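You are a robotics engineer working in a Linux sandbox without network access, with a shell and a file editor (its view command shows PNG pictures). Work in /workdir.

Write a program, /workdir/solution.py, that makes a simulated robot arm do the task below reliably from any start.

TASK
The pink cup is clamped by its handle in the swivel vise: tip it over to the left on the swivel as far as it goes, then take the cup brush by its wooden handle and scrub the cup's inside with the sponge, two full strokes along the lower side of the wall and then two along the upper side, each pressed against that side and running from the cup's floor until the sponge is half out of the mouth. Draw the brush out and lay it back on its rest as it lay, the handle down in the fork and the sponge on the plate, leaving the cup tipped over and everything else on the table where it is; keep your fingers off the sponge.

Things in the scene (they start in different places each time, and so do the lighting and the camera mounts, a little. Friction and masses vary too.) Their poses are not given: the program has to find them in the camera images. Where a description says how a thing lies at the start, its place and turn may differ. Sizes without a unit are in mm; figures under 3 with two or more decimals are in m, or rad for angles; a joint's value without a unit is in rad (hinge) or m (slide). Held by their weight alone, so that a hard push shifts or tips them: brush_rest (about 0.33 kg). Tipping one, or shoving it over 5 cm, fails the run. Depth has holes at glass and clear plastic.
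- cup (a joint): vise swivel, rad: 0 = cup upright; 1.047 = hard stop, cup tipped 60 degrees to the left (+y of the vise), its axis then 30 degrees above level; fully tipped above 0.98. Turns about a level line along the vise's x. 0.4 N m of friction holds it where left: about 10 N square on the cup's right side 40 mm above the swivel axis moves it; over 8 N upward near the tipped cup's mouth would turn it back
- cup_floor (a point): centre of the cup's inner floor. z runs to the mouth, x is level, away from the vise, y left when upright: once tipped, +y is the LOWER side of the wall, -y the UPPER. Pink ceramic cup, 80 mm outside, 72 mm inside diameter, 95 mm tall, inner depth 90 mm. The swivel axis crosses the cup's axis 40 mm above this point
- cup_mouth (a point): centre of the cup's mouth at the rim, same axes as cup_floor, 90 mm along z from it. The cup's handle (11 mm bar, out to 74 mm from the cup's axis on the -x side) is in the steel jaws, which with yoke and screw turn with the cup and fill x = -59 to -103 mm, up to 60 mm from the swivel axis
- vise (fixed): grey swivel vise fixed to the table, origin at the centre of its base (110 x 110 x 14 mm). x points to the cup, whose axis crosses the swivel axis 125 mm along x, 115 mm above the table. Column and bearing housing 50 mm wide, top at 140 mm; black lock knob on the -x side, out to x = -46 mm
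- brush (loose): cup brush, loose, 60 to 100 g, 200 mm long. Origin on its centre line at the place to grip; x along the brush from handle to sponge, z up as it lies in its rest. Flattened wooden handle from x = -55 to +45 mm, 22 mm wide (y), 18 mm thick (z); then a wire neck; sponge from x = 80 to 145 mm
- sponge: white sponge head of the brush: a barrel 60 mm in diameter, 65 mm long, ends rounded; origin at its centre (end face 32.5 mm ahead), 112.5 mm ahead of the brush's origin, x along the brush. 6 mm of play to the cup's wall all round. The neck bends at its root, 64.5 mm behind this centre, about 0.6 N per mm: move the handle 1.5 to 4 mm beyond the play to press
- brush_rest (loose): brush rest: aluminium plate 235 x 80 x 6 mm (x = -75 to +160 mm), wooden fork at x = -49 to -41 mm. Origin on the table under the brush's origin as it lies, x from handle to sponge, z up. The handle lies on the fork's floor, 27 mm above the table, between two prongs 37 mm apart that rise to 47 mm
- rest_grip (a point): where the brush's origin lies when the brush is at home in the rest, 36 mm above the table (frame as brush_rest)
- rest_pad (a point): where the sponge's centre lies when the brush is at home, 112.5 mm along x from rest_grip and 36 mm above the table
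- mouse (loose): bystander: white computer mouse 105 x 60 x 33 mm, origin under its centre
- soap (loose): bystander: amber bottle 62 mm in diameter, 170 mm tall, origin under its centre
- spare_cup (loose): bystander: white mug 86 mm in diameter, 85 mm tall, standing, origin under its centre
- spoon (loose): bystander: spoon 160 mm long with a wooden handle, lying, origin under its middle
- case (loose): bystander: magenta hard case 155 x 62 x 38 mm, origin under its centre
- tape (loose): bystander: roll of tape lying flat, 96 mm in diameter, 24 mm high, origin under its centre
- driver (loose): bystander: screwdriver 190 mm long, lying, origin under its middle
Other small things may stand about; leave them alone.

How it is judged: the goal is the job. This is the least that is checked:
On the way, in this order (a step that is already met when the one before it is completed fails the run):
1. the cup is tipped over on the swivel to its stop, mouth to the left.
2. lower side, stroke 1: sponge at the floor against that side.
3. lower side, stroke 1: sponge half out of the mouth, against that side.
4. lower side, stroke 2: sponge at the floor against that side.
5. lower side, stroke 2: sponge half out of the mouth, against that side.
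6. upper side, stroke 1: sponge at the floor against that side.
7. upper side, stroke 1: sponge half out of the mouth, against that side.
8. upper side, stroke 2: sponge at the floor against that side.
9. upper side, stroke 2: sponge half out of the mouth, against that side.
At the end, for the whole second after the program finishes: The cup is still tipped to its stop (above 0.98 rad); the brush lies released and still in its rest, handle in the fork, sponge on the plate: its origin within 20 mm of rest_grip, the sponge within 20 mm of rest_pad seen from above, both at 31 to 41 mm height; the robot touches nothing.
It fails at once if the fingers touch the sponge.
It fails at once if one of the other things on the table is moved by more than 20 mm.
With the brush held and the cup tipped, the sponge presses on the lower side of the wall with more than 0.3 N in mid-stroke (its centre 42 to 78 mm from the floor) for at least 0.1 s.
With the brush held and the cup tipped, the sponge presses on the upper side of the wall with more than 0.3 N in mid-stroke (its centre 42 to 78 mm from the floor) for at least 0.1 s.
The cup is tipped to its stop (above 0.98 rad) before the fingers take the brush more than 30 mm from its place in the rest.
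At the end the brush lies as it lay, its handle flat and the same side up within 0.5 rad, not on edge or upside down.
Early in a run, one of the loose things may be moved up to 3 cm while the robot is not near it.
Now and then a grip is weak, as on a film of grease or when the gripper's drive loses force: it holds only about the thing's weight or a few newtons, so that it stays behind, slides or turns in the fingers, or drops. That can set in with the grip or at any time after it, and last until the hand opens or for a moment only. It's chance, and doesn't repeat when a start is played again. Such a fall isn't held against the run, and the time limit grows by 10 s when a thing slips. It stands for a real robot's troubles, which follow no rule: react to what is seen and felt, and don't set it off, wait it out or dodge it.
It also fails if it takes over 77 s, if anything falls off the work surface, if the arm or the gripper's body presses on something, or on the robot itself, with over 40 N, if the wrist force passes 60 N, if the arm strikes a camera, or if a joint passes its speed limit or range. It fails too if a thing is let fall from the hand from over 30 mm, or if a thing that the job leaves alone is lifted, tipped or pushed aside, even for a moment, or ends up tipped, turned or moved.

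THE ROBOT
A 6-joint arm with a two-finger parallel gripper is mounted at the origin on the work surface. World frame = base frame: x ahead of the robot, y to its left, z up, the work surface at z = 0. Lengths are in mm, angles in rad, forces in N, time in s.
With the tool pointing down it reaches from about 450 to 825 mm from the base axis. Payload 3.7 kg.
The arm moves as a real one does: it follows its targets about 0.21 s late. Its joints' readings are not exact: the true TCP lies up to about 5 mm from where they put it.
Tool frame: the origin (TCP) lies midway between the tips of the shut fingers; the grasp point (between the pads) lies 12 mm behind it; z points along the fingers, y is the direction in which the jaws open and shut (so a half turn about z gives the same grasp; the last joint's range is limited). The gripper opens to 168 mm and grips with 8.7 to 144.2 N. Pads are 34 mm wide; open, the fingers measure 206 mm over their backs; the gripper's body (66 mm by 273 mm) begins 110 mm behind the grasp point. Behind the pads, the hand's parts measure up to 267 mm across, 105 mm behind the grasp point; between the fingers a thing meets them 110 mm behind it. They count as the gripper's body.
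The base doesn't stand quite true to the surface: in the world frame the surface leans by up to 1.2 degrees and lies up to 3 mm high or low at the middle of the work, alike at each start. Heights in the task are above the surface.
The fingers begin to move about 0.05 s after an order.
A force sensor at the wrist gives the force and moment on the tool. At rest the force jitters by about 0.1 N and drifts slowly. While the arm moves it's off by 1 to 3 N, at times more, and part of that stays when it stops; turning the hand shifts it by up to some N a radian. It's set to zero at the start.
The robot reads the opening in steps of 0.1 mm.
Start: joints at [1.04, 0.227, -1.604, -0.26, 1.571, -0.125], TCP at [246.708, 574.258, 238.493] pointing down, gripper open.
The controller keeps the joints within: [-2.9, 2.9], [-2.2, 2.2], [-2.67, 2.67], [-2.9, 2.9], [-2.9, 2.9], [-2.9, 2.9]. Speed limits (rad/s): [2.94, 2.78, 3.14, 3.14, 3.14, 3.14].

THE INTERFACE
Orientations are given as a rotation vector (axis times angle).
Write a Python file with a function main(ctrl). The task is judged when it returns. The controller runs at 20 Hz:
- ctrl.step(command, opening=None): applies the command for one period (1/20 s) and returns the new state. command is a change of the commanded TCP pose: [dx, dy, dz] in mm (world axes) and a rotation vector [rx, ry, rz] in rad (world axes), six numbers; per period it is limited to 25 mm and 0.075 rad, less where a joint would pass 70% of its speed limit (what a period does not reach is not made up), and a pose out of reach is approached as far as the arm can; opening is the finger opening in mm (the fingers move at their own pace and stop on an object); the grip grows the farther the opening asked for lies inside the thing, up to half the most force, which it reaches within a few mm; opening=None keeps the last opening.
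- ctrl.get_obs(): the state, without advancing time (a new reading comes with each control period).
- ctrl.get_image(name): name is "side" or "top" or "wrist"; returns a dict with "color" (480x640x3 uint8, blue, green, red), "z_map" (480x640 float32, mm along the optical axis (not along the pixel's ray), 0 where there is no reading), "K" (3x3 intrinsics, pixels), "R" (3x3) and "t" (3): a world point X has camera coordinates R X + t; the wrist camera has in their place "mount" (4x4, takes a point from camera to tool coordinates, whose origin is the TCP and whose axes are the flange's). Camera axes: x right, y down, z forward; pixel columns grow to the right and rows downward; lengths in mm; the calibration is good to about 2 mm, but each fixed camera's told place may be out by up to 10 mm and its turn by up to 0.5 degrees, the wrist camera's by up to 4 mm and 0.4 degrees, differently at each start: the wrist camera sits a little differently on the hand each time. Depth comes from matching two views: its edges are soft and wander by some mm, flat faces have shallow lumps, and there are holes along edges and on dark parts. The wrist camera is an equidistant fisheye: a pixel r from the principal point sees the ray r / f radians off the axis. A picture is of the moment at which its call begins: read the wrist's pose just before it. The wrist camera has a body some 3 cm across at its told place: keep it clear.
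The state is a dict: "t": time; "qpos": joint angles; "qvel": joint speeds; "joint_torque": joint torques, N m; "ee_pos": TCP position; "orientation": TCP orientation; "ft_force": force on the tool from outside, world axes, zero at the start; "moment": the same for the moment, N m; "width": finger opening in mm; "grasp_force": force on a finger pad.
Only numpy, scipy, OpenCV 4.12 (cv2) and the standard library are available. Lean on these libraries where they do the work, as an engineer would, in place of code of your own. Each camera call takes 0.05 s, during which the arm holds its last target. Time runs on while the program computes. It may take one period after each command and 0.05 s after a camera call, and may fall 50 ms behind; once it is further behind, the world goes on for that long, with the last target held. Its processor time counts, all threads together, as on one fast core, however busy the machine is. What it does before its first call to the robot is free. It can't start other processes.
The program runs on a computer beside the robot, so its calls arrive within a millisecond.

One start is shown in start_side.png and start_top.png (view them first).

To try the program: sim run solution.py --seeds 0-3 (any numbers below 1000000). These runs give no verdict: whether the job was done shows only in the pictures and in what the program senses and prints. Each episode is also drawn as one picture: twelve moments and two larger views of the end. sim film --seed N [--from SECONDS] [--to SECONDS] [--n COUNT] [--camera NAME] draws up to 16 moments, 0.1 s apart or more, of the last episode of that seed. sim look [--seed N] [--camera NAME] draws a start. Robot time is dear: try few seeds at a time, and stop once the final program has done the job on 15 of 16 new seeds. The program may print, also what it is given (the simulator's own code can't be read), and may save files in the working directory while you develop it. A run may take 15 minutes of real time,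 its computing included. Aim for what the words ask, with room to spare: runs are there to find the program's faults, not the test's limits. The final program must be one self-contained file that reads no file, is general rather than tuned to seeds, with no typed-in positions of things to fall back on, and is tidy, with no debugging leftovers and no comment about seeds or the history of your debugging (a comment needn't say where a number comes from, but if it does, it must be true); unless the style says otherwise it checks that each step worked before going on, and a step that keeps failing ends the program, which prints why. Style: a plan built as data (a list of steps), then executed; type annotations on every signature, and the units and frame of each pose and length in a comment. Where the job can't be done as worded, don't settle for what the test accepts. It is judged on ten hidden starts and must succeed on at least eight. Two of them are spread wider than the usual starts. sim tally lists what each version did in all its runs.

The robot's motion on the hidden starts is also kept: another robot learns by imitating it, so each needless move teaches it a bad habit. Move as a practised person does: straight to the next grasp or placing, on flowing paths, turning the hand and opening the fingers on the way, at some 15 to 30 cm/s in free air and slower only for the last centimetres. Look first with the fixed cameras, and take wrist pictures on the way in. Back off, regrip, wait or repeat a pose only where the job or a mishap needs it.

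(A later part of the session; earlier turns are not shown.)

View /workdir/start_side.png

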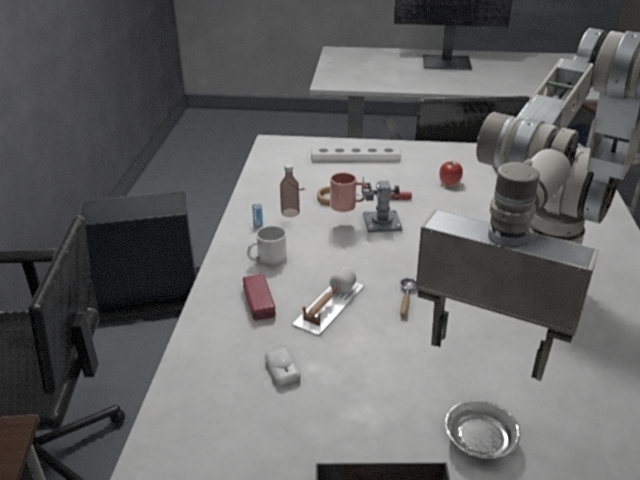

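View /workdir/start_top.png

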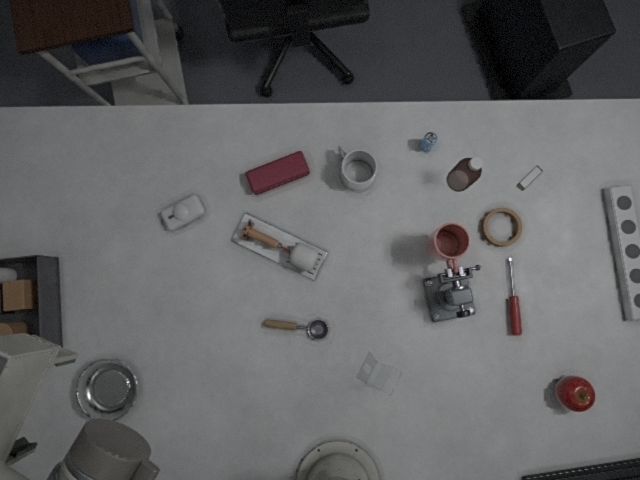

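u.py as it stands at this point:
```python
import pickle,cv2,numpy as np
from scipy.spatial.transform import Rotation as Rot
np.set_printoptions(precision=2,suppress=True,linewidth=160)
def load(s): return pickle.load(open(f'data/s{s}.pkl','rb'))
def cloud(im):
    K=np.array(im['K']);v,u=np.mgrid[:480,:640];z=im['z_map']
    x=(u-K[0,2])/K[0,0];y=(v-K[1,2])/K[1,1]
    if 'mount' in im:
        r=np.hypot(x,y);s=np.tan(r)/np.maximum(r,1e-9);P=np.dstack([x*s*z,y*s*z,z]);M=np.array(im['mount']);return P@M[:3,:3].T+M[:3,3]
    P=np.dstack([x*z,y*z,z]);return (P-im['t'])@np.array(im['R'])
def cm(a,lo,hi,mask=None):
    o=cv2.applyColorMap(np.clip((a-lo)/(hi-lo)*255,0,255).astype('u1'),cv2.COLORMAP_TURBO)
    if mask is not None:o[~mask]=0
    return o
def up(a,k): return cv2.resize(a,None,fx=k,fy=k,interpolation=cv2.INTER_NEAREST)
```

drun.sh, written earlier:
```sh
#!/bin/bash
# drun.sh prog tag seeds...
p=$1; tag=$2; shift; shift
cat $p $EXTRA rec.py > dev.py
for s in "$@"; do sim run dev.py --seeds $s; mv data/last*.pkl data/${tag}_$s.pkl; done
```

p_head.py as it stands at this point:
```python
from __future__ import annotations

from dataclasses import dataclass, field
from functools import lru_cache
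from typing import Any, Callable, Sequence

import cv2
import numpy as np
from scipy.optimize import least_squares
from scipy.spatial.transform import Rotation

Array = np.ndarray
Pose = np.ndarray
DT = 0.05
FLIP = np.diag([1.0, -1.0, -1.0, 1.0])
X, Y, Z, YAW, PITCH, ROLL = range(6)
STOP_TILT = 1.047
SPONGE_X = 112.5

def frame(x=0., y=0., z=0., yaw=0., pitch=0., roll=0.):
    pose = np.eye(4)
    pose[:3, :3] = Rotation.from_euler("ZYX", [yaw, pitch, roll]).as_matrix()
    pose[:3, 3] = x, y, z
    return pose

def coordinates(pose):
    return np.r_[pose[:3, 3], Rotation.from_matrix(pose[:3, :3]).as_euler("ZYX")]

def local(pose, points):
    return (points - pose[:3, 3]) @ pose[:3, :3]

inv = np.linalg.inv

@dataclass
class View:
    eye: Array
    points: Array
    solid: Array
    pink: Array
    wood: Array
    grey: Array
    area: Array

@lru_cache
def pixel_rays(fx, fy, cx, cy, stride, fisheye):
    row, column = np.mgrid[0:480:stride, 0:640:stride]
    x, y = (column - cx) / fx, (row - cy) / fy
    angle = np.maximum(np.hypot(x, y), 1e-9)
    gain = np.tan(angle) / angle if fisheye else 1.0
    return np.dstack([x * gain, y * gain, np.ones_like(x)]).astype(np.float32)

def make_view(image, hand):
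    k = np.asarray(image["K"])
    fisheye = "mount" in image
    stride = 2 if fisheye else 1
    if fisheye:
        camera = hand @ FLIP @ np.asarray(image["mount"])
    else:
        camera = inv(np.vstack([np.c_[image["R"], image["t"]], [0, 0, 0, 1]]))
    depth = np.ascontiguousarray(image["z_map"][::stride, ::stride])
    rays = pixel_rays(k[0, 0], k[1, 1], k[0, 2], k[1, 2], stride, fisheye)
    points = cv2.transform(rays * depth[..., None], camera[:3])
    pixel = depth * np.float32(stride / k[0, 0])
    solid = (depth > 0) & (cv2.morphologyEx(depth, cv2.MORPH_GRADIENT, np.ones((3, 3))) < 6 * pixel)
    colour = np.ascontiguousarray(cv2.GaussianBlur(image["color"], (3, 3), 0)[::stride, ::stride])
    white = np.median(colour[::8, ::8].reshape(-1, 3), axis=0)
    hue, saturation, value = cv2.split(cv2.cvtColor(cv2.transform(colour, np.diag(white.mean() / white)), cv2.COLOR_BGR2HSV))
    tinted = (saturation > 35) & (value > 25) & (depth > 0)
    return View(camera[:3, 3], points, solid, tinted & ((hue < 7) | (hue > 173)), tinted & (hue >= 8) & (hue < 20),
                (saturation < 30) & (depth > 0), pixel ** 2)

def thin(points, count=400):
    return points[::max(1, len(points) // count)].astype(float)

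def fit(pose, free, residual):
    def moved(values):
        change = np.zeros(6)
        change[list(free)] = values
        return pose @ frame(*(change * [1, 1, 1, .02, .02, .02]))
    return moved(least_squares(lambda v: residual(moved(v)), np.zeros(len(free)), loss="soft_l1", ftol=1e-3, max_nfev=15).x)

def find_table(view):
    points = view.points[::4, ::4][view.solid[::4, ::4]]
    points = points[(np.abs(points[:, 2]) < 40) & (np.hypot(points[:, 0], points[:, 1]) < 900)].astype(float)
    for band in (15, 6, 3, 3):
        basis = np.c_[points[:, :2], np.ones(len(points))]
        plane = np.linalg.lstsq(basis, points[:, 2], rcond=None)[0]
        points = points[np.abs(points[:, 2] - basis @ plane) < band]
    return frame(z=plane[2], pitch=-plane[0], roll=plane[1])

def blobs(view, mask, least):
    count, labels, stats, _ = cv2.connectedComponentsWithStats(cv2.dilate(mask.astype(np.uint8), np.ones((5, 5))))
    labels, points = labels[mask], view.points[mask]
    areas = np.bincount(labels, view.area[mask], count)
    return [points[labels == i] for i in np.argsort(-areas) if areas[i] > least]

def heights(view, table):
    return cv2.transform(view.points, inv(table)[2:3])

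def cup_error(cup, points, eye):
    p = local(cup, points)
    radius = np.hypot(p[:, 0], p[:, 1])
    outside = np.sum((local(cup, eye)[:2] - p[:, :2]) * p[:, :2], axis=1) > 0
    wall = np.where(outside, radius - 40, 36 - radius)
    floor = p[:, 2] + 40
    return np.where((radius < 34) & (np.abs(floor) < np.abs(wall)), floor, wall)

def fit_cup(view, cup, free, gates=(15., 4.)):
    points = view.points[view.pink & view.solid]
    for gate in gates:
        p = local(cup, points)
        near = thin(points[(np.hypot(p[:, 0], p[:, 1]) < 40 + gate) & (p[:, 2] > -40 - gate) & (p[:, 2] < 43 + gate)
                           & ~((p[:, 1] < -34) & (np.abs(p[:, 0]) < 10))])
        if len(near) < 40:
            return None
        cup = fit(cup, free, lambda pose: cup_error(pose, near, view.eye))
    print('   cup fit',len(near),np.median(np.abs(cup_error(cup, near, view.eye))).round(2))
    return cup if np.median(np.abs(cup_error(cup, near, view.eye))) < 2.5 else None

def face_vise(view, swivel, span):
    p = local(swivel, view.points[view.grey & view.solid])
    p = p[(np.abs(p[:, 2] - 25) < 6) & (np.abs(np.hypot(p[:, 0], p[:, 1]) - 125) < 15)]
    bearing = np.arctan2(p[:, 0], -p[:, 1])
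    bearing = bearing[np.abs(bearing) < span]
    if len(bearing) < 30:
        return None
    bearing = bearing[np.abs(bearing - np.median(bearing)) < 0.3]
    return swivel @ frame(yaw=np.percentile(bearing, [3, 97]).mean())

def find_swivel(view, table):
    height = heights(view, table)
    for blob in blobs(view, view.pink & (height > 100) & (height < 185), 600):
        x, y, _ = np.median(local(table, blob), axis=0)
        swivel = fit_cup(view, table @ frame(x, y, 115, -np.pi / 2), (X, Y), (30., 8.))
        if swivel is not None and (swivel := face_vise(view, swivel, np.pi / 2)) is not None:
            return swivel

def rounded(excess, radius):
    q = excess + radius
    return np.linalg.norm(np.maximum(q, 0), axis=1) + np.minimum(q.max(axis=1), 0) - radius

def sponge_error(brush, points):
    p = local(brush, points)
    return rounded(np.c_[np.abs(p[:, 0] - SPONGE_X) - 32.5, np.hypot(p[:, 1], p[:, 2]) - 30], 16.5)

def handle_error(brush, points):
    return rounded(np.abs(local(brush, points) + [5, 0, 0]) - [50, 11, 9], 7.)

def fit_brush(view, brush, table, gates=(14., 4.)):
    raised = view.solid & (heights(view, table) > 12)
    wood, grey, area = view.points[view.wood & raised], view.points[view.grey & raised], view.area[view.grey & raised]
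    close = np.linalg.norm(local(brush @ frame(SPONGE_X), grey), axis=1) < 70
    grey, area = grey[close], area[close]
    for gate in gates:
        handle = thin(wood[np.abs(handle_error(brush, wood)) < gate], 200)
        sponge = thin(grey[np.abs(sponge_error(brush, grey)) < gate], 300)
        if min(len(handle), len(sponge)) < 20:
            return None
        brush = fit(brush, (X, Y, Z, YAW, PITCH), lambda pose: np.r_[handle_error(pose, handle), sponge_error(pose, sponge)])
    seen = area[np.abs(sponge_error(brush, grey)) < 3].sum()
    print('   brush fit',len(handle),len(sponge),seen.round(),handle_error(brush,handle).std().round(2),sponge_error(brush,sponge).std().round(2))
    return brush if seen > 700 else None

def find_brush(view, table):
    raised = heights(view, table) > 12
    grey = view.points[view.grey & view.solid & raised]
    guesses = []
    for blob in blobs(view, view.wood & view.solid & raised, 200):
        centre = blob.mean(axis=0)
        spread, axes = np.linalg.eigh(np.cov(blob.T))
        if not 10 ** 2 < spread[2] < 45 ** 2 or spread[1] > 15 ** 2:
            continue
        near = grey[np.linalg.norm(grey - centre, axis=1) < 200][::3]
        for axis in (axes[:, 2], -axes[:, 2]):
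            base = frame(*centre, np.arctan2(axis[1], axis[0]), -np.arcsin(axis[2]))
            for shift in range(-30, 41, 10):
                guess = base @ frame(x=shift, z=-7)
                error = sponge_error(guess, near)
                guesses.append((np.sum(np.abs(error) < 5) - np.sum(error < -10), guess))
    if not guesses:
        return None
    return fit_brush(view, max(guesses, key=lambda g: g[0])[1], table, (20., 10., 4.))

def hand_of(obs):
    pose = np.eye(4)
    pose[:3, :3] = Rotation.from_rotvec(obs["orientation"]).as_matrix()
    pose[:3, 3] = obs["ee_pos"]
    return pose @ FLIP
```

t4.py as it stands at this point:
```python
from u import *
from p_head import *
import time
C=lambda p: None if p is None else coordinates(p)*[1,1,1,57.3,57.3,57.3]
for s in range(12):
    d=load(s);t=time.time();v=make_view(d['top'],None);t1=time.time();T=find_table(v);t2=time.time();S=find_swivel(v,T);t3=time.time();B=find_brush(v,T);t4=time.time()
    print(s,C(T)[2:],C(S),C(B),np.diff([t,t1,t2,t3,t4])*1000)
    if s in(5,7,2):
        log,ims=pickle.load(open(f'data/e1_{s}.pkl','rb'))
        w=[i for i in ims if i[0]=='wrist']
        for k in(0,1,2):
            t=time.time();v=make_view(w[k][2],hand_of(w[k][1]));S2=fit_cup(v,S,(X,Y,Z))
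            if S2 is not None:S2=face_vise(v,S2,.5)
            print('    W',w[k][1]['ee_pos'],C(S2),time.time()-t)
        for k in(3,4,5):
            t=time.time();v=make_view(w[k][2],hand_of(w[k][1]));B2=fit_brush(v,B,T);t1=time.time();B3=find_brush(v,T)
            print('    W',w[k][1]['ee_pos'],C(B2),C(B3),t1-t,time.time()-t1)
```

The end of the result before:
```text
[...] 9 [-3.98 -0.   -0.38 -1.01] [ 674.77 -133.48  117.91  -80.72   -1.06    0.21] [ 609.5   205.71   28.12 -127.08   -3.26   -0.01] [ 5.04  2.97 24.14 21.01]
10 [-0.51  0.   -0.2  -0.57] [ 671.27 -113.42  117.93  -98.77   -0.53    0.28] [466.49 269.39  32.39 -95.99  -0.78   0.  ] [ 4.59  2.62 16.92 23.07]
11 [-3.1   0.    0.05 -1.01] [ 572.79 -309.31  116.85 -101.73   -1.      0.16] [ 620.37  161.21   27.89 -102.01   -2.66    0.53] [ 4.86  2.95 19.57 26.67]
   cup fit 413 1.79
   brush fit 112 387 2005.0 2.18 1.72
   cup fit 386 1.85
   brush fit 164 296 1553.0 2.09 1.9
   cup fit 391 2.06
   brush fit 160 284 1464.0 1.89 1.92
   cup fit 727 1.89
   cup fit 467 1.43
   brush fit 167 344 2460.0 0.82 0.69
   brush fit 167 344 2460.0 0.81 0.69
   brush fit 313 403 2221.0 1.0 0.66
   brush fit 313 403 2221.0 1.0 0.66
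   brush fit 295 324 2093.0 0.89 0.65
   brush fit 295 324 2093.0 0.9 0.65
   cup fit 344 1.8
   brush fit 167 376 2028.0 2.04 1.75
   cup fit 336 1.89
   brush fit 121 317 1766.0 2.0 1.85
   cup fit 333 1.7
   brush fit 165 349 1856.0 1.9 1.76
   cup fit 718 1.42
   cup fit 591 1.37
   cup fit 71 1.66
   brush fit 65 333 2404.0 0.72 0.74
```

```bash
cd /workdir; cat > t5.py <<'E'
from u import *
from p_head import *
o=np.zeros((1000,1500,3),'u1')
for j,s in enumerate((5,7,2)):
    d=load(s);v=make_view(d['top'],None);T=find_table(v);S=find_swivel(v,T)
    log,ims=pickle.load(open(f'data/e1_{s}.pkl','rb'))
    w=[i for i in ims if i[0]=='wrist'][1]
    v=make_view(w[2],hand_of(w[1]));m=v.pink&v.solid;P=v.points[m]
    import p_head
    for g in(20,8,4):
        p=local(S,P);near=thin(P[(np.hypot(p[:,0],p[:,1])<40+g)&(abs(p[:,2])<50)]);S=fit(S,(X,Y,Z),lambda q:cup_error(q,near,v.eye))
    p=local(S,P);e=cup_error(S,P,v.eye)
    for q,ee in zip(p,e):
        c=cm(np.array([[ee]]),-5,5)[0,0].tolist()
        cv2.circle(o,(int(250+500*j+q[0]*4),int(250+q[1]*4)),1,c,-1);cv2.circle(o,(int(50+500*j+np.hypot(q[0],q[1])*6),int(770-q[2]*4)),1,c,-1)
    for r in(36,40):cv2.line(o,(50+500*j+r*6,570),(50+500*j+r*6,930),(255,255,255))
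cv2.imwrite('pics/a.png',o)
E
python3 t5.py
```

View /workdir/pics/a.png

```text
   cup fit 333 1.7
   cup fit 328 1.4
   cup fit 391 2.06
```

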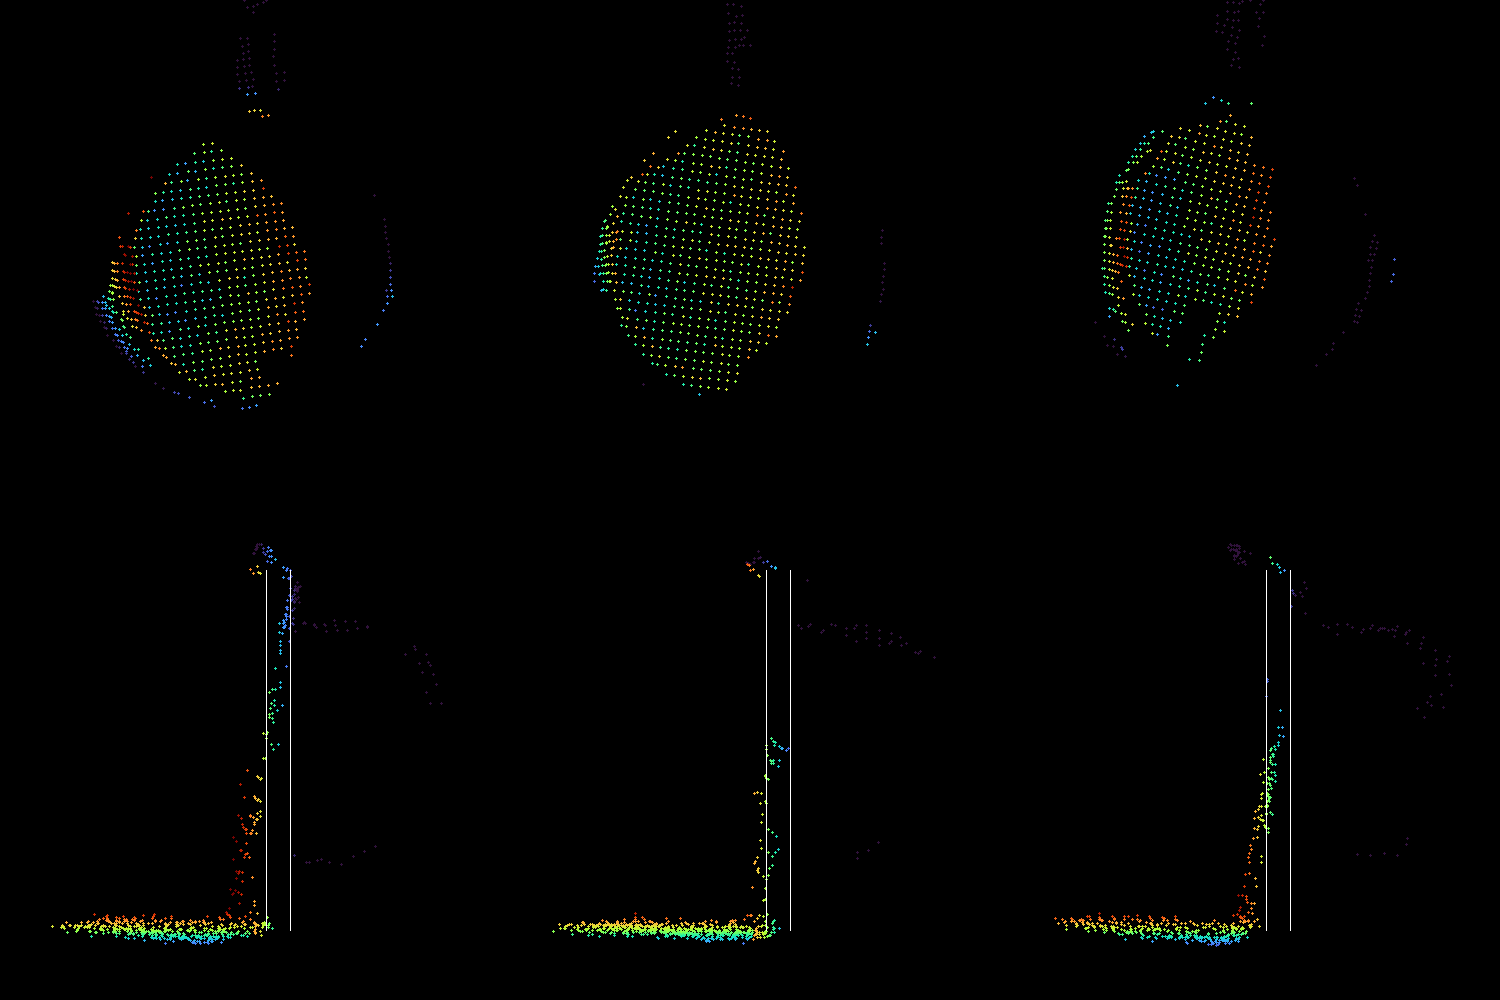

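```bash
cd /workdir; python3 - <<'E'
s=open('p_head.py').read()
a=s.index('def cup_error');b=s.index('def rounded')
s=s[:a]+'''def cup_error(cup, points, eye):
    p = local(cup, points)
    radius = np.hypot(p[:, 0], p[:, 1])
    outside = np.sum((local(cup, eye)[:2] - p[:, :2]) * p[:, :2], axis=1) > 0
    wall = np.where(outside, radius - 40, 36 - radius)
    floor, rim = p[:, 2] + 40, p[:, 2] - 50
    error = np.where((radius < 34) & (np.abs(floor) < np.abs(wall)), floor, wall)
    return np.where(rim > 0, np.hypot(rim, np.maximum(np.abs(radius - 38) - 2, 0)), error)

def fit_cup(view, cup, free, gates=(15., 5.)):
    points = view.points[view.pink & view.core]
    for gate in gates:
        p = local(cup, points)
        near = thin(points[(np.hypot(p[:, 0], p[:, 1]) < 40 + gate) & (np.abs(p[:, 2] - 5) < 45 + gate)
                           & ~((p[:, 1] < -34) & (np.abs(p[:, 0]) < 10))])
        if len(near) < 40:
            return None
        cup = fit(cup, free, lambda pose: cup_error(pose, near, view.eye))
    print('   cup fit',len(near),np.median(np.abs(cup_error(cup, near, view.eye))).round(2))
    return cup if np.median(np.abs(cup_error(cup, near, view.eye))) < 3.5 else None

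def swivel_of(cup, table):
    x, y, z, yaw, pitch, _ = coordinates(inv(table) @ cup)
    return table @ frame(x, y, z, yaw), -pitch

def face_vise(view, cup, table, span):
    swivel, tilt = swivel_of(cup, table)
    p = local(swivel, view.points[view.grey & view.solid])
    p = p[(np.abs(p[:, 2] - 25) < 6) & (np.abs(np.hypot(p[:, 0], p[:, 1]) - 125) < 15)]
    bearing = np.arctan2(p[:, 0], -p[:, 1])
    bearing = bearing[np.abs(bearing) < span]
    if len(bearing) < 30:
        return None
    bearing = bearing[np.abs(bearing - np.median(bearing)) < 0.3]
    return swivel @ frame(yaw=np.percentile(bearing, [3, 97]).mean(), pitch=-tilt)

def find_cup(view, table):
    height = heights(view, table)
    for blob in blobs(view, view.pink & (height > 100) & (height < 185), 600):
        x, y, _ = np.median(local(table, blob), axis=0)
        cup = fit_cup(view, table @ frame(x, y, 115, -np.pi / 2), (X, Y, PITCH), (30., 8.))
        if cup is not None and (cup := face_vise(view, cup, table, np.pi / 2)) is not None:
            return cup

'''+s[b:]
s=s.replace("    solid: Array\n","    solid: Array\n    core: Array\n").replace("points, solid, tinted","points, solid, cv2.erode((depth > 0).astype(np.uint8), np.ones((3, 3))) > 0, tinted")
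open('p_head.py','w').write(s)
s=open('t4.py').read().replace('find_swivel','find_cup').replace('(X,Y,Z))','(X,Y,Z,PITCH))').replace('face_vise(v,S2,.5)','face_vise(v,S2,T,.5)').replace('for k in(3,4,5)','for k in()')
open('t4.py','w').write(s)
s=open('t5.py').read().replace('find_swivel','find_cup').replace('v.pink&v.solid','v.pink&v.core').replace('(X,Y,Z)','(X,Y,Z,PITCH)')
open('t5.py','w').write(s)
E
python3 t4.py | grep -v "brush fit" | cut -c1-130; python3 t5.py
```

View /workdir/pics/a.png

```text
   cup fit 427 1.89
0 [-0.51  0.   -0.19 -0.84] [ 544.81 -315.76  120.91 -104.91   -5.4     0.4 ] [448.91 317.56  30.63 -61.91  -0.65   0.03] [20.87  
   cup fit 778 1.81
1 [-5.68  0.   -0.17 -0.51] [ 629.26 -155.51  112.59  -76.93   -1.73    0.05] [399.57 349.98  27.54 -68.22  -0.36   0.1 ] [ 5.12  
   cup fit 712 1.78
2 [-1.26 -0.   -0.51 -0.85] [ 447.81 -303.91  122.26 -102.35   -4.56    0.68] [ 581.01  191.28   34.38 -108.78   -1.9    -0.22] [ 
   cup fit 481 0.59
    W [ 414.55 -158.52  249.87] [ 438.36 -305.87  119.54 -103.53   -9.47    0.7 ] 0.0163271427154541
   cup fit 413 0.47
    W [ 438.77 -293.95  244.15] [ 440.59 -305.51  120.01 -101.54  -10.25    0.68] 0.013934850692749023
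    W [ 440.95 -373.54  226.09] None 0.008182764053344727
   cup fit 785 1.56
3 [-2.65  0.   -0.2  -1.26] [ 525.51 -294.25  120.67  -87.94    0.25    0.15] [406.54 304.61  27.45 -72.85  -2.48   0.01] [ 7.42  
   cup fit 701 1.89
4 [-10.93   0.    -0.11  -0.91] [ 608.08 -119.26  107.16 -100.8    -3.2     0.28] [605.54 347.36  20.74 -77.75  -0.45   0.08] [ 5.
   cup fit 637 1.27
5 [-10.21   0.    -0.26  -0.93] [697.65 -91.76 109.47 -82.85  -7.87   0.14] [390.48 187.48  22.96 -67.32  -1.48  -0.09] [ 8.2   3.
   cup fit 456 0.55
    W [610.21  45.15 250.31] None 0.011153221130371094
   cup fit 473 0.52
    W [672.45 -73.82 243.88] [699.65 -93.86 116.05 -81.26  -8.68   0.12] 0.013573884963989258
   cup fit 270 0.45
    W [ 676.92 -150.99  225.91] [699.85 -93.69 116.08 -80.81  -8.39   0.11] 0.013004064559936523
   cup fit 637 1.7
6 [-4.37  0.   -0.37 -1.32] [ 556.73 -226.94  119.49  -95.02  -13.89    0.5 ] [453.63 312.47  26.05 -76.11  -2.21   0.18] [ 4.94  
   cup fit 737 1.43
7 [-8.6  -0.   -0.64 -1.  ] [ 668.73 -179.61  117.01  -96.95   -2.63    0.76] [452.95 202.32  28.6  -75.52  -0.72   0.21] [ 6.48  
   cup fit 493 0.6
    W [615.01 -39.38 250.68] None 0.016579866409301758
   cup fit 585 0.48
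    W [ 672.03 -162.72  244.37] None 0.012907028198242188
    W [ 676.24 -239.92  225.97] None 0.0020024776458740234
   cup fit 622 1.97
8 [-5.4  -0.   -0.29 -0.98] [ 493.9  -208.11  115.7   -81.54   -9.04    0.15] [ 506.65  161.5    28.75 -112.06   -0.77    0.03] [ 
   cup fit 677 1.69
9 [-3.98 -0.   -0.38 -1.01] [ 675.36 -141.4   118.15  -84.45  -15.04    0.29] [ 609.5   205.71   28.12 -127.08   -3.26   -0.01] [ 
   cup fit 752 2.04
10 [-0.51  0.   -0.2  -0.57] [ 670.26 -118.76  117.99 -101.3    -7.36    0.31] [466.49 269.39  32.39 -95.99  -0.78   0.  ] [ 4.2  
   cup fit 773 1.64
11 [-3.1   0.    0.05 -1.01] [ 572.31 -311.34  116.88 -102.69   -2.65    0.17] [ 620.37  161.21   27.89 -102.01   -2.66    0.53] [
   cup fit 637 1.27
   cup fit 737 1.43
   cup fit 712 1.78
```

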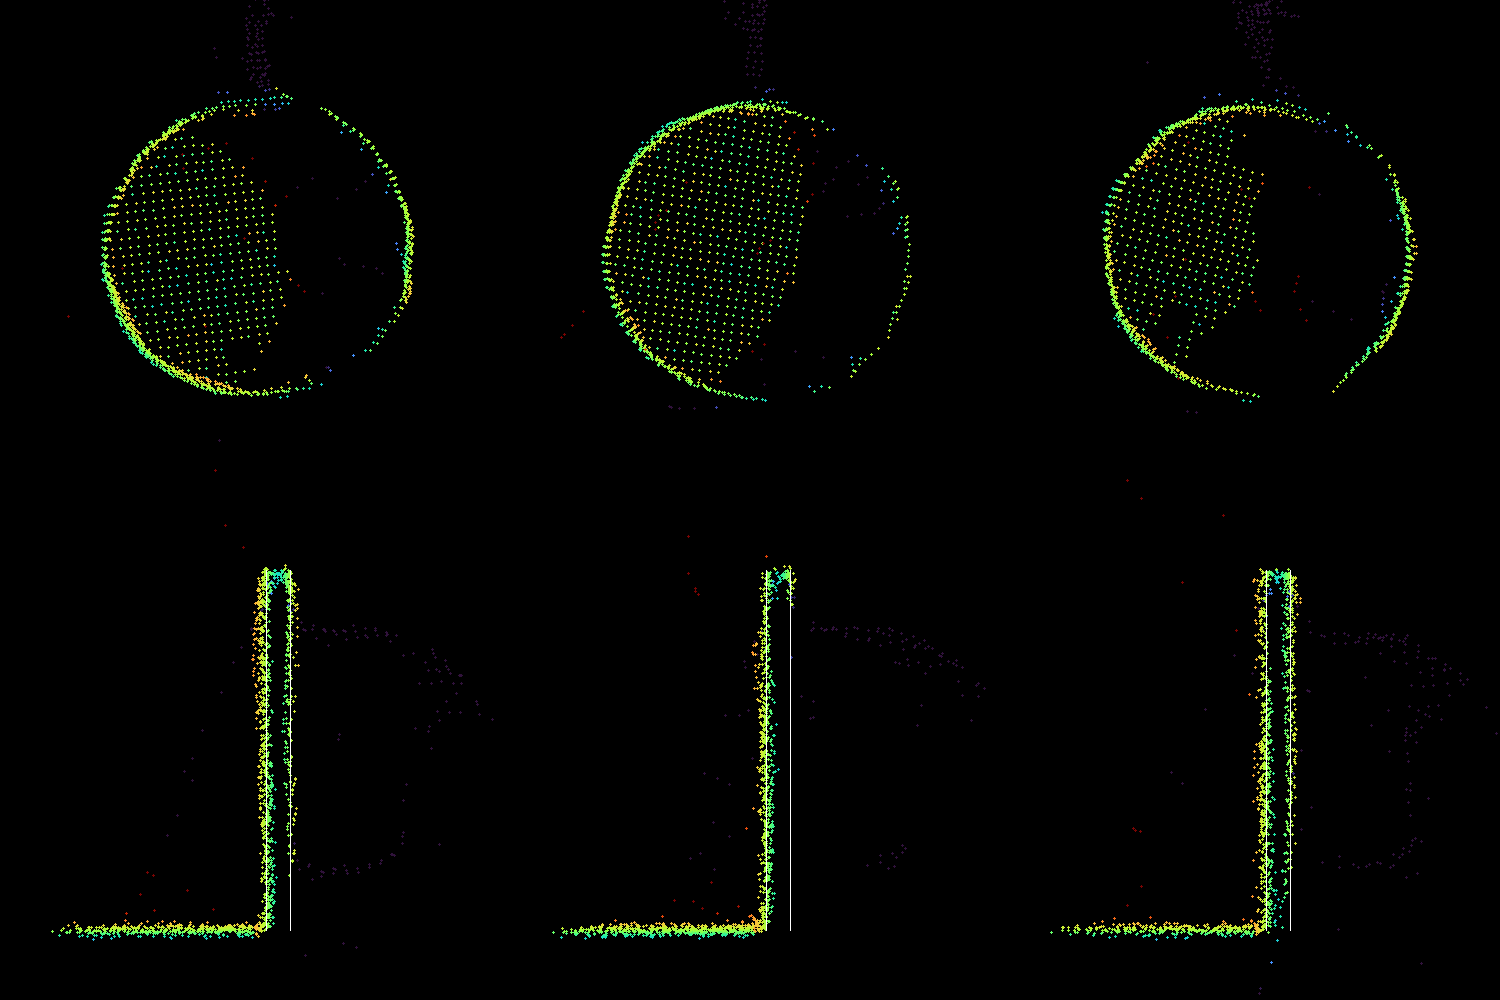

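```bash
cd /workdir; cat > t6.py <<'E'
from u import *
from p_head import *
o=np.zeros((1400,1500,3),'u1')
for j,s in enumerate((5,7,2)):
    d=load(s);v=make_view(d['top'],None);T=find_table(v);S=find_cup(v,T)
    log,ims=pickle.load(open(f'data/e1_{s}.pkl','rb'))
    w=[i for i in ims if i[0]=='wrist'][1]
    v=make_view(w[2],hand_of(w[1]));S=fit_cup(v,S,(X,Y,Z,PITCH));S,_=swivel_of(S,T)
    for k,m in enumerate((v.core,v.grey&v.solid)):
      for q in local(S,v.points[m]):
        if q[2]>-20 and abs(q[0])<60 and -175<q[1]<0: cv2.circle(o,(int(250+500*j+q[0]*4),int(700*k-q[1]*4)),2,cm(np.array([[q[2]]]),0,40)[0,0].tolist(),-1)
    cv2.line(o,(250+500*j,0),(250+500*j,1400),(255,255,255))
cv2.line(o,(0,500),(1500,500),(255,255,255))
cv2.imwrite('pics/a.png',o)
E
python3 t6.py
```

View /workdir/pics/a.png

```text
   cup fit 637 1.27
   cup fit 473 0.52
   cup fit 737 1.43
   cup fit 585 0.48
   cup fit 712 1.78
   cup fit 413 0.47
```

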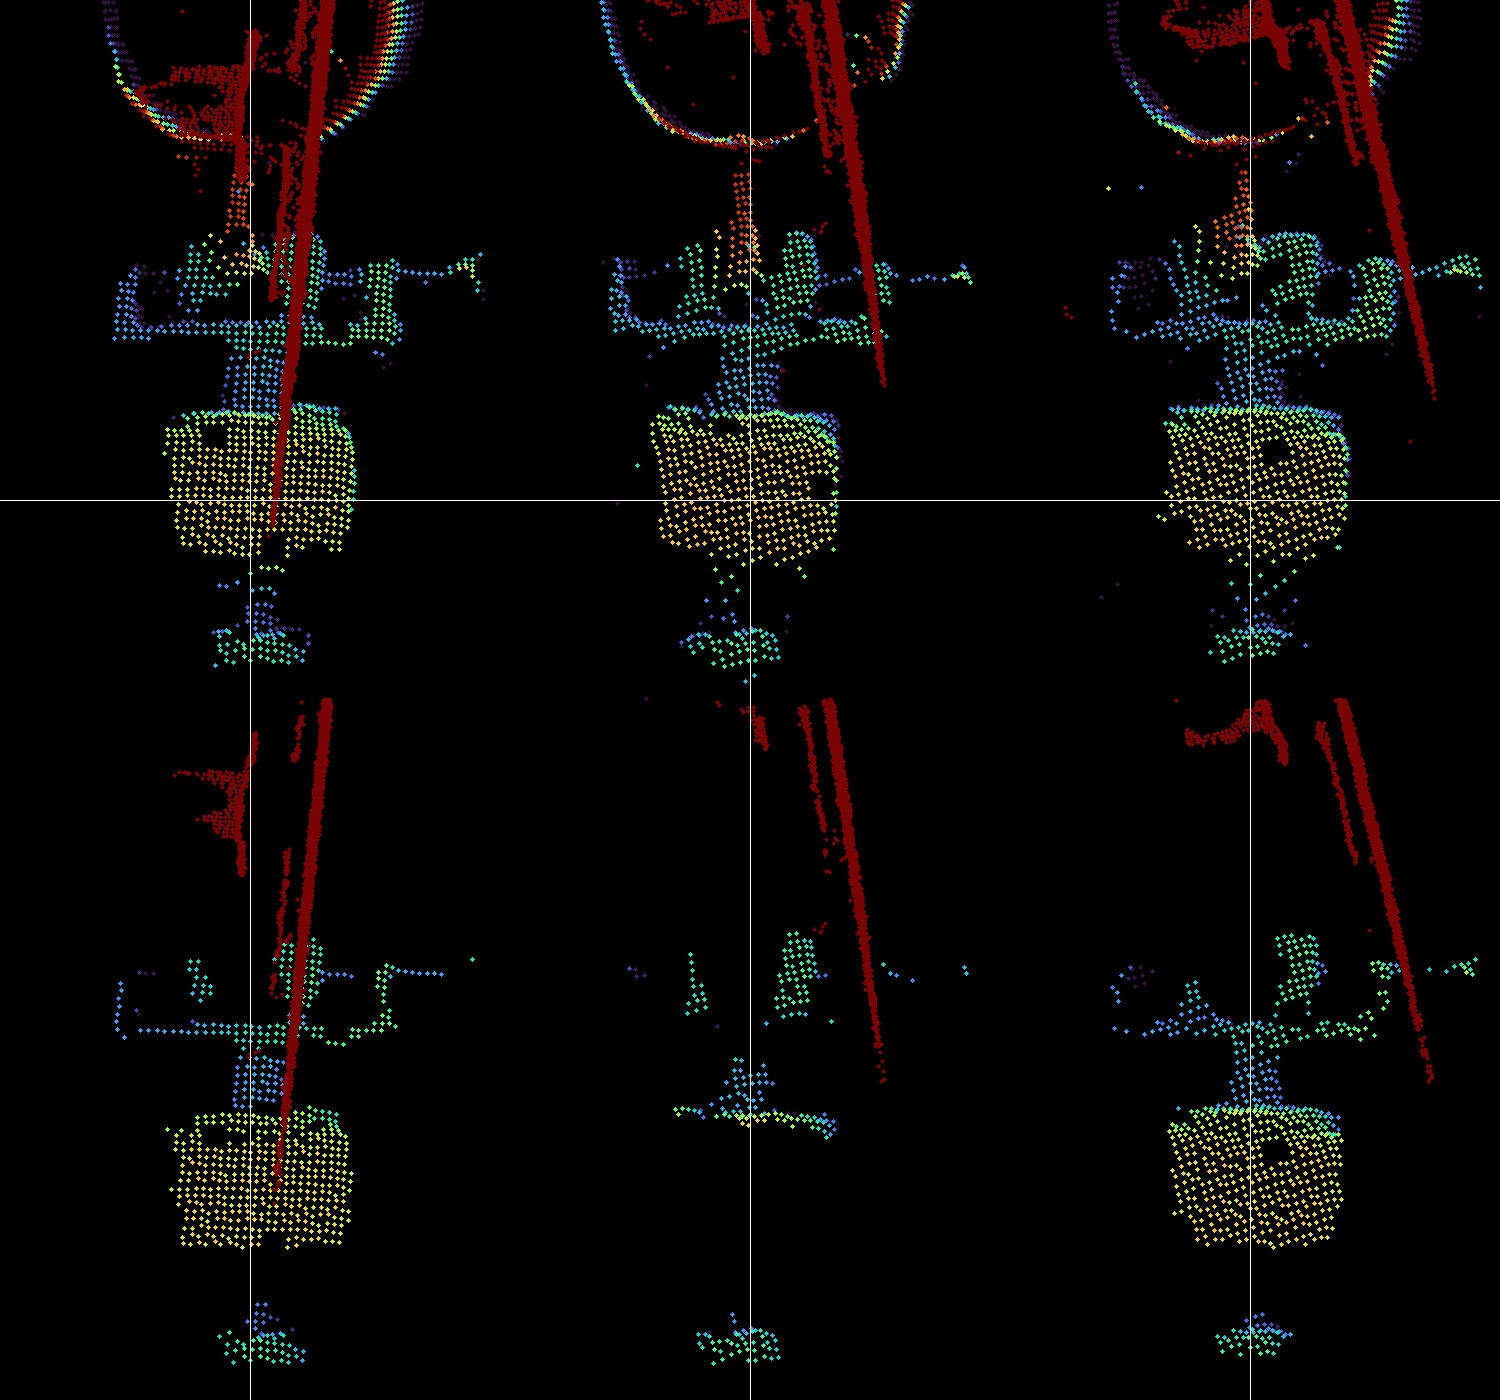

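```bash
cd /workdir; sed -i 's/view.points\[view.grey & view.solid\])/view.points[view.solid])/; s/(saturation < 30) & (depth > 0), pixel/(saturation < 40) \& (depth > 0), pixel/' p_head.py; cat > p_body.py <<'E'

C=lambda p: None if p is None else np.round(coordinates(p)*[1,1,1,57.3,57.3,57.3],1).tolist()
class Arm:
    def __init__(self, ctrl):
        self.ctrl = ctrl
        self.obs = ctrl.get_obs()
        self.sent = coordinates(self.hand)
        self.goal = self.sent.copy()
        self.queue = np.zeros((0, 6))
        self.opening = None
        self.twist = self.obs["qpos"][5] + self.sent[YAW] - np.arctan2(self.sent[Y], self.sent[X])

    @property
    def hand(self):
        return hand_of(self.obs)

    @property
    def force(self):
        return np.asarray(self.obs["ft_force"])

    def tick(self):
        change = self.queue[0] if len(self.queue) else np.zeros(6)
        self.queue = self.queue[1:]
        turn = frame(*(self.sent + change))[:3, :3] @ frame(*self.sent)[:3, :3].T
        self.sent = self.sent + change
        self.obs = self.ctrl.step(np.r_[change[:3], Rotation.from_matrix(turn).as_rotvec()], self.opening)

    def move(self, hand, speed, ramp=0.5):
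        target = coordinates(hand)
        middle = self.twist + np.arctan2(target[Y], target[X])
        target[YAW] = middle + np.clip((target[YAW] - middle + np.pi) % (2 * np.pi) - np.pi, -2.82, 2.82)
        change, self.goal = target - self.goal, target
        periods = max(1, round(max(np.linalg.norm(change[:3]) / speed, np.linalg.norm(change[3:]) / 1.0) / DT))
        shares = np.convolve(np.ones(periods), np.ones(round(ramp / DT)))
        queue = np.zeros((max(len(shares), len(self.queue)), 6))
        queue[:len(self.queue)] = self.queue
        queue[:len(shares)] += np.outer(shares / shares.sum(), change)
        self.queue = queue
        for _ in range(periods):
            self.tick()

    def settle(self, wait=0.25):
        for _ in range(len(self.queue) + round(wait / DT)):
            self.tick()

    def look(self, camera):
        self.obs = self.ctrl.get_obs()
        return make_view(self.ctrl.get_image(camera), self.hand)

def main(ctrl):
    arm = Arm(ctrl)
    P=lambda *a: print(round(arm.obs['t'],2),*a)
    view = arm.look("top")
    table = find_table(view); cup = find_cup(view, table); brush = find_brush(view, table)
    swivel, tilt = swivel_of(cup, table)
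    arm.opening = 0
    arm.move(swivel @ frame(x=20, z=110), 280)
    view = arm.look("wrist")
    cup = face_vise(view, fit_cup(view, cup, (X, Y, Z, PITCH)), table, .3)
    swivel, tilt = swivel_of(cup, table); P('cup',C(cup))
    def pusher(t, h, gap=0.):
        return swivel @ frame(*(frame(pitch=-t)@[40+gap,0,h,1])[:3]) @ frame(x=17)
    arm.move(pusher(tilt, 75, 12), 150, .3)
    arm.move(pusher(tilt, 32, 8), 100, .3)
    P('push')
    for t in np.linspace(tilt, STOP_TILT-.12, 7):
        arm.move(pusher(t, 32+8*t), 50, .2)
    P('creep')
    t=STOP_TILT-.12
    while np.linalg.norm(arm.force)<20 and t<STOP_TILT+.3:
        t+=.012; arm.move(pusher(t, 40), 50, .05)
    P('stop',t,arm.force)
    arm.move(pusher(STOP_TILT,40,25)@frame(z=25), 120, .2)
    arm.opening = 48
    arm.move(swivel@frame(x=-90,z=110), 200, .4)
    view = arm.look("wrist")
    cup = fit_cup(view, swivel@frame(pitch=-STOP_TILT), (X,Y,Z,PITCH,ROLL)); P('cup',C(cup),C(swivel))
    cup = swivel@frame(pitch=-STOP_TILT)
    arm.move(brush@frame(x=10,z=90), 280)
    view = arm.look("wrist")
    brush = find_brush(view, table); P('brush',C(brush))
    arm.move(brush@frame(x=10,z=15), 150,.3)
    arm.move(brush@frame(x=10,z=-12), 80,.3)
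    arm.settle(.15)
    arm.opening=10
    arm.settle(.5)
    held=frame(*arm.goal); P('grip',arm.obs['width'],arm.obs['grasp_force'])
    arm.move(held@frame(z=110),180,.4)
    view = arm.look("wrist")
    grip=inv(arm.hand)@find_brush(view,table); P('inhand',C(grip))
    def put(depth, side=0.):
        return cup@frame(z=-40,pitch=np.pi/2)@frame(x=-depth-SPONGE_X,z=side)@inv(grip)
    def check():
        nonlocal cup
        view = arm.look("wrist")
        b=fit_brush(view,arm.hand@grip,table)
        c=fit_cup(view,cup,(X,Y))
        P('inhand',None if b is None else C(inv(arm.hand)@b),'cup',None if c is None else C(inv(cup)@c))
        return c
    arm.move(put(175),250)
    arm.move(put(118),100,.3);arm.settle()
    cup=check()
    arm.move(put(60),70,.3)
    arm.move(put(40),40,.3)
    arm.settle(.5);P('floor approach')
    d=40;f0=arm.force
    while np.linalg.norm(arm.force-f0)<5 and d>24:
        d-=.4;arm.move(put(d),50,.05)
    P('floor',d)
    arm.move(put(55),40,.2);arm.settle(.5)
    P('probe')
    for e in (-12,12,0):
        arm.move(put(55,e),8,.1);arm.settle(.5)
    for e in (-9,9):
        for k in range(2):
            P('in');arm.move(put(33,e),70,.2);arm.settle(.1)
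            P('out');arm.move(put(91,e),70,.2);arm.settle(.1);check()
    arm.move(put(175),100,.3)
    arm.move(held@frame(z=100),250)
    arm.move(held@frame(z=15),150,.3)
    arm.move(held,50,.3);arm.settle()
    arm.opening=48;arm.settle(.3)
    arm.move(held@frame(z=90),150,.3);arm.settle()
    P('end',C(find_brush(arm.look('wrist'),table)))
E
cat p_head.py p_body.py > ex2.py; ./drun.sh ex2.py e2 5 2
```

```text
seed 5: ran (9.75 s)
  peaks (forces smoothed over 0.04 s; joint_speed as a share of its limit): {'wrist_N': 22.09, 'joint_speed': 0.28}
  printed:
       cup fit 637 1.27
       brush fit 165 349 1856.0 1.9 1.76
       cup fit 426 0.45
    3.0 cup [700.1, -94.6, 116.0, -82.6, -8.1, 0.1]
    3.8 push
    4.85 creep
    6.05 stop 1.215 [ -8.95099207 -11.67073656  14.62087193]
       cup fit 443 0.43
    7.05 cup [700.1, -93.6, 116.1, -82.9, -61.0, 0.7] [700.1, -94.6, 116.0, -82.6, -1.0, 0.1]
       brush fit 178 20 54.0 0.91 2.37
    8.4 brush None
    Traceback (most recent call last):
      File "/workdir/dev.py", line 333, in main
        try: _main(r)
             ~~~~~^^^
      File "/workdir/dev.py", line 277, in main
        arm.move(brush@frame(x=10,z=15), 150,.3)
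                 ~~~~~^~~~~~~~~~~~~~~~~
    ValueError: matmul: Input operand 0 does not have enough dimensions (has 0, gufunc core with signature (n?,k),(k,m?)->(n?,m?) requires 1)
seed 5 drawn, picture: /workdir/pics/film_18_5.png
1 run
seed 2: ran (40.56 s, 0.06 s of it while the program computed)
  peaks (forces smoothed over 0.04 s; joint_speed as a share of its limit): {'wrist_N': 22.72, 'joint_speed': 0.3}
  printed:
       cup fit 712 1.78
       brush fit 159 283 1482.0 1.94 1.9
       cup fit 406 0.55
    3.41 cup [439.5, -305.8, 119.5, -102.7, -9.3, 0.7]
    4.26 push
    5.31 creep
    6.51 stop 1.215 [ -4.26683982 -17.86821515   8.61523047]
       cup fit 451 0.44
    7.51 cup [441.7, -304.6, 119.9, -103.8, -60.7, 1.1] [439.5, -305.8, 119.5, -102.6, -0.7, 0.7]
       brush fit 116 389 2406.0 0.94 0.74
    9.11 brush [576.7, 190.6, 32.9, -112.2, -0.7, 0.0]
    10.91 grip 21.753999999999998 72.07671761512756
       brush fit 243 341 2090.0 0.78 0.61
    11.51 inhand [-9.3, -0.2, 10.3, -0.2, 0.3, 0.1]
       brush fit 253 341 2085.0 0.74 0.64
       cup fit 468 0.45
    13.86 inhand [-9.4, -0.5, 10.4, -0.1, 0.3, 0.1] cup [1.0, 0.3, 0.0, -0.0, 0.0, -0.0]
    16.01 floor approach
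    17.01 floor 32.00000000000003
    18.21 probe
    25.86 in
    26.46 out
       brush fit 349 368 982.0 0.85 0.65
       cup fit 434 0.41
    27.56 inhand [-9.9, -0.2, 10.0, -0.3, -1.2, 0.1] cup [0.1, 0.4, -0.0, -0.0, 0.0, -0.0]
    27.56 in
    28.71 out
       brush fit 214 373 995.0 0.88 0.62
       cup fit 434 0.43
    29.81 inhand [-9.4, -1.2, 10.3, 0.3, -1.1, 0.1] cup [0.1, 0.5, 0.0, -0.0, 0.0, -0.0]
    29.81 in
    30.96 out
       brush fit 258 326 919.0 0.92 0.79
       cup fit 413 0.45
    32.06 inhand [-8.7, -0.9, 10.5, 0.2, 2.4, 0.1] cup [0.2, 0.3, -0.0, -0.0, 0.0, -0.0]
    32.06 in
    33.21 out
       brush fit 236 344 972.0 0.98 0.76
       cup fit 416 0.45
    34.31 inhand [-8.2, -0.8, 10.4, 0.1, 2.3, 0.1] cup [0.1, 0.4, 0.0, -0.0, 0.0, -0.0]
       brush fit 235 377 2192.0 0.91 0.71
    39.21 end [577.3, 191.0, 32.8, -113.0, -0.7, -0.1]
seed 2 drawn, picture: /workdir/pics/film_19_2.png
1 run
```

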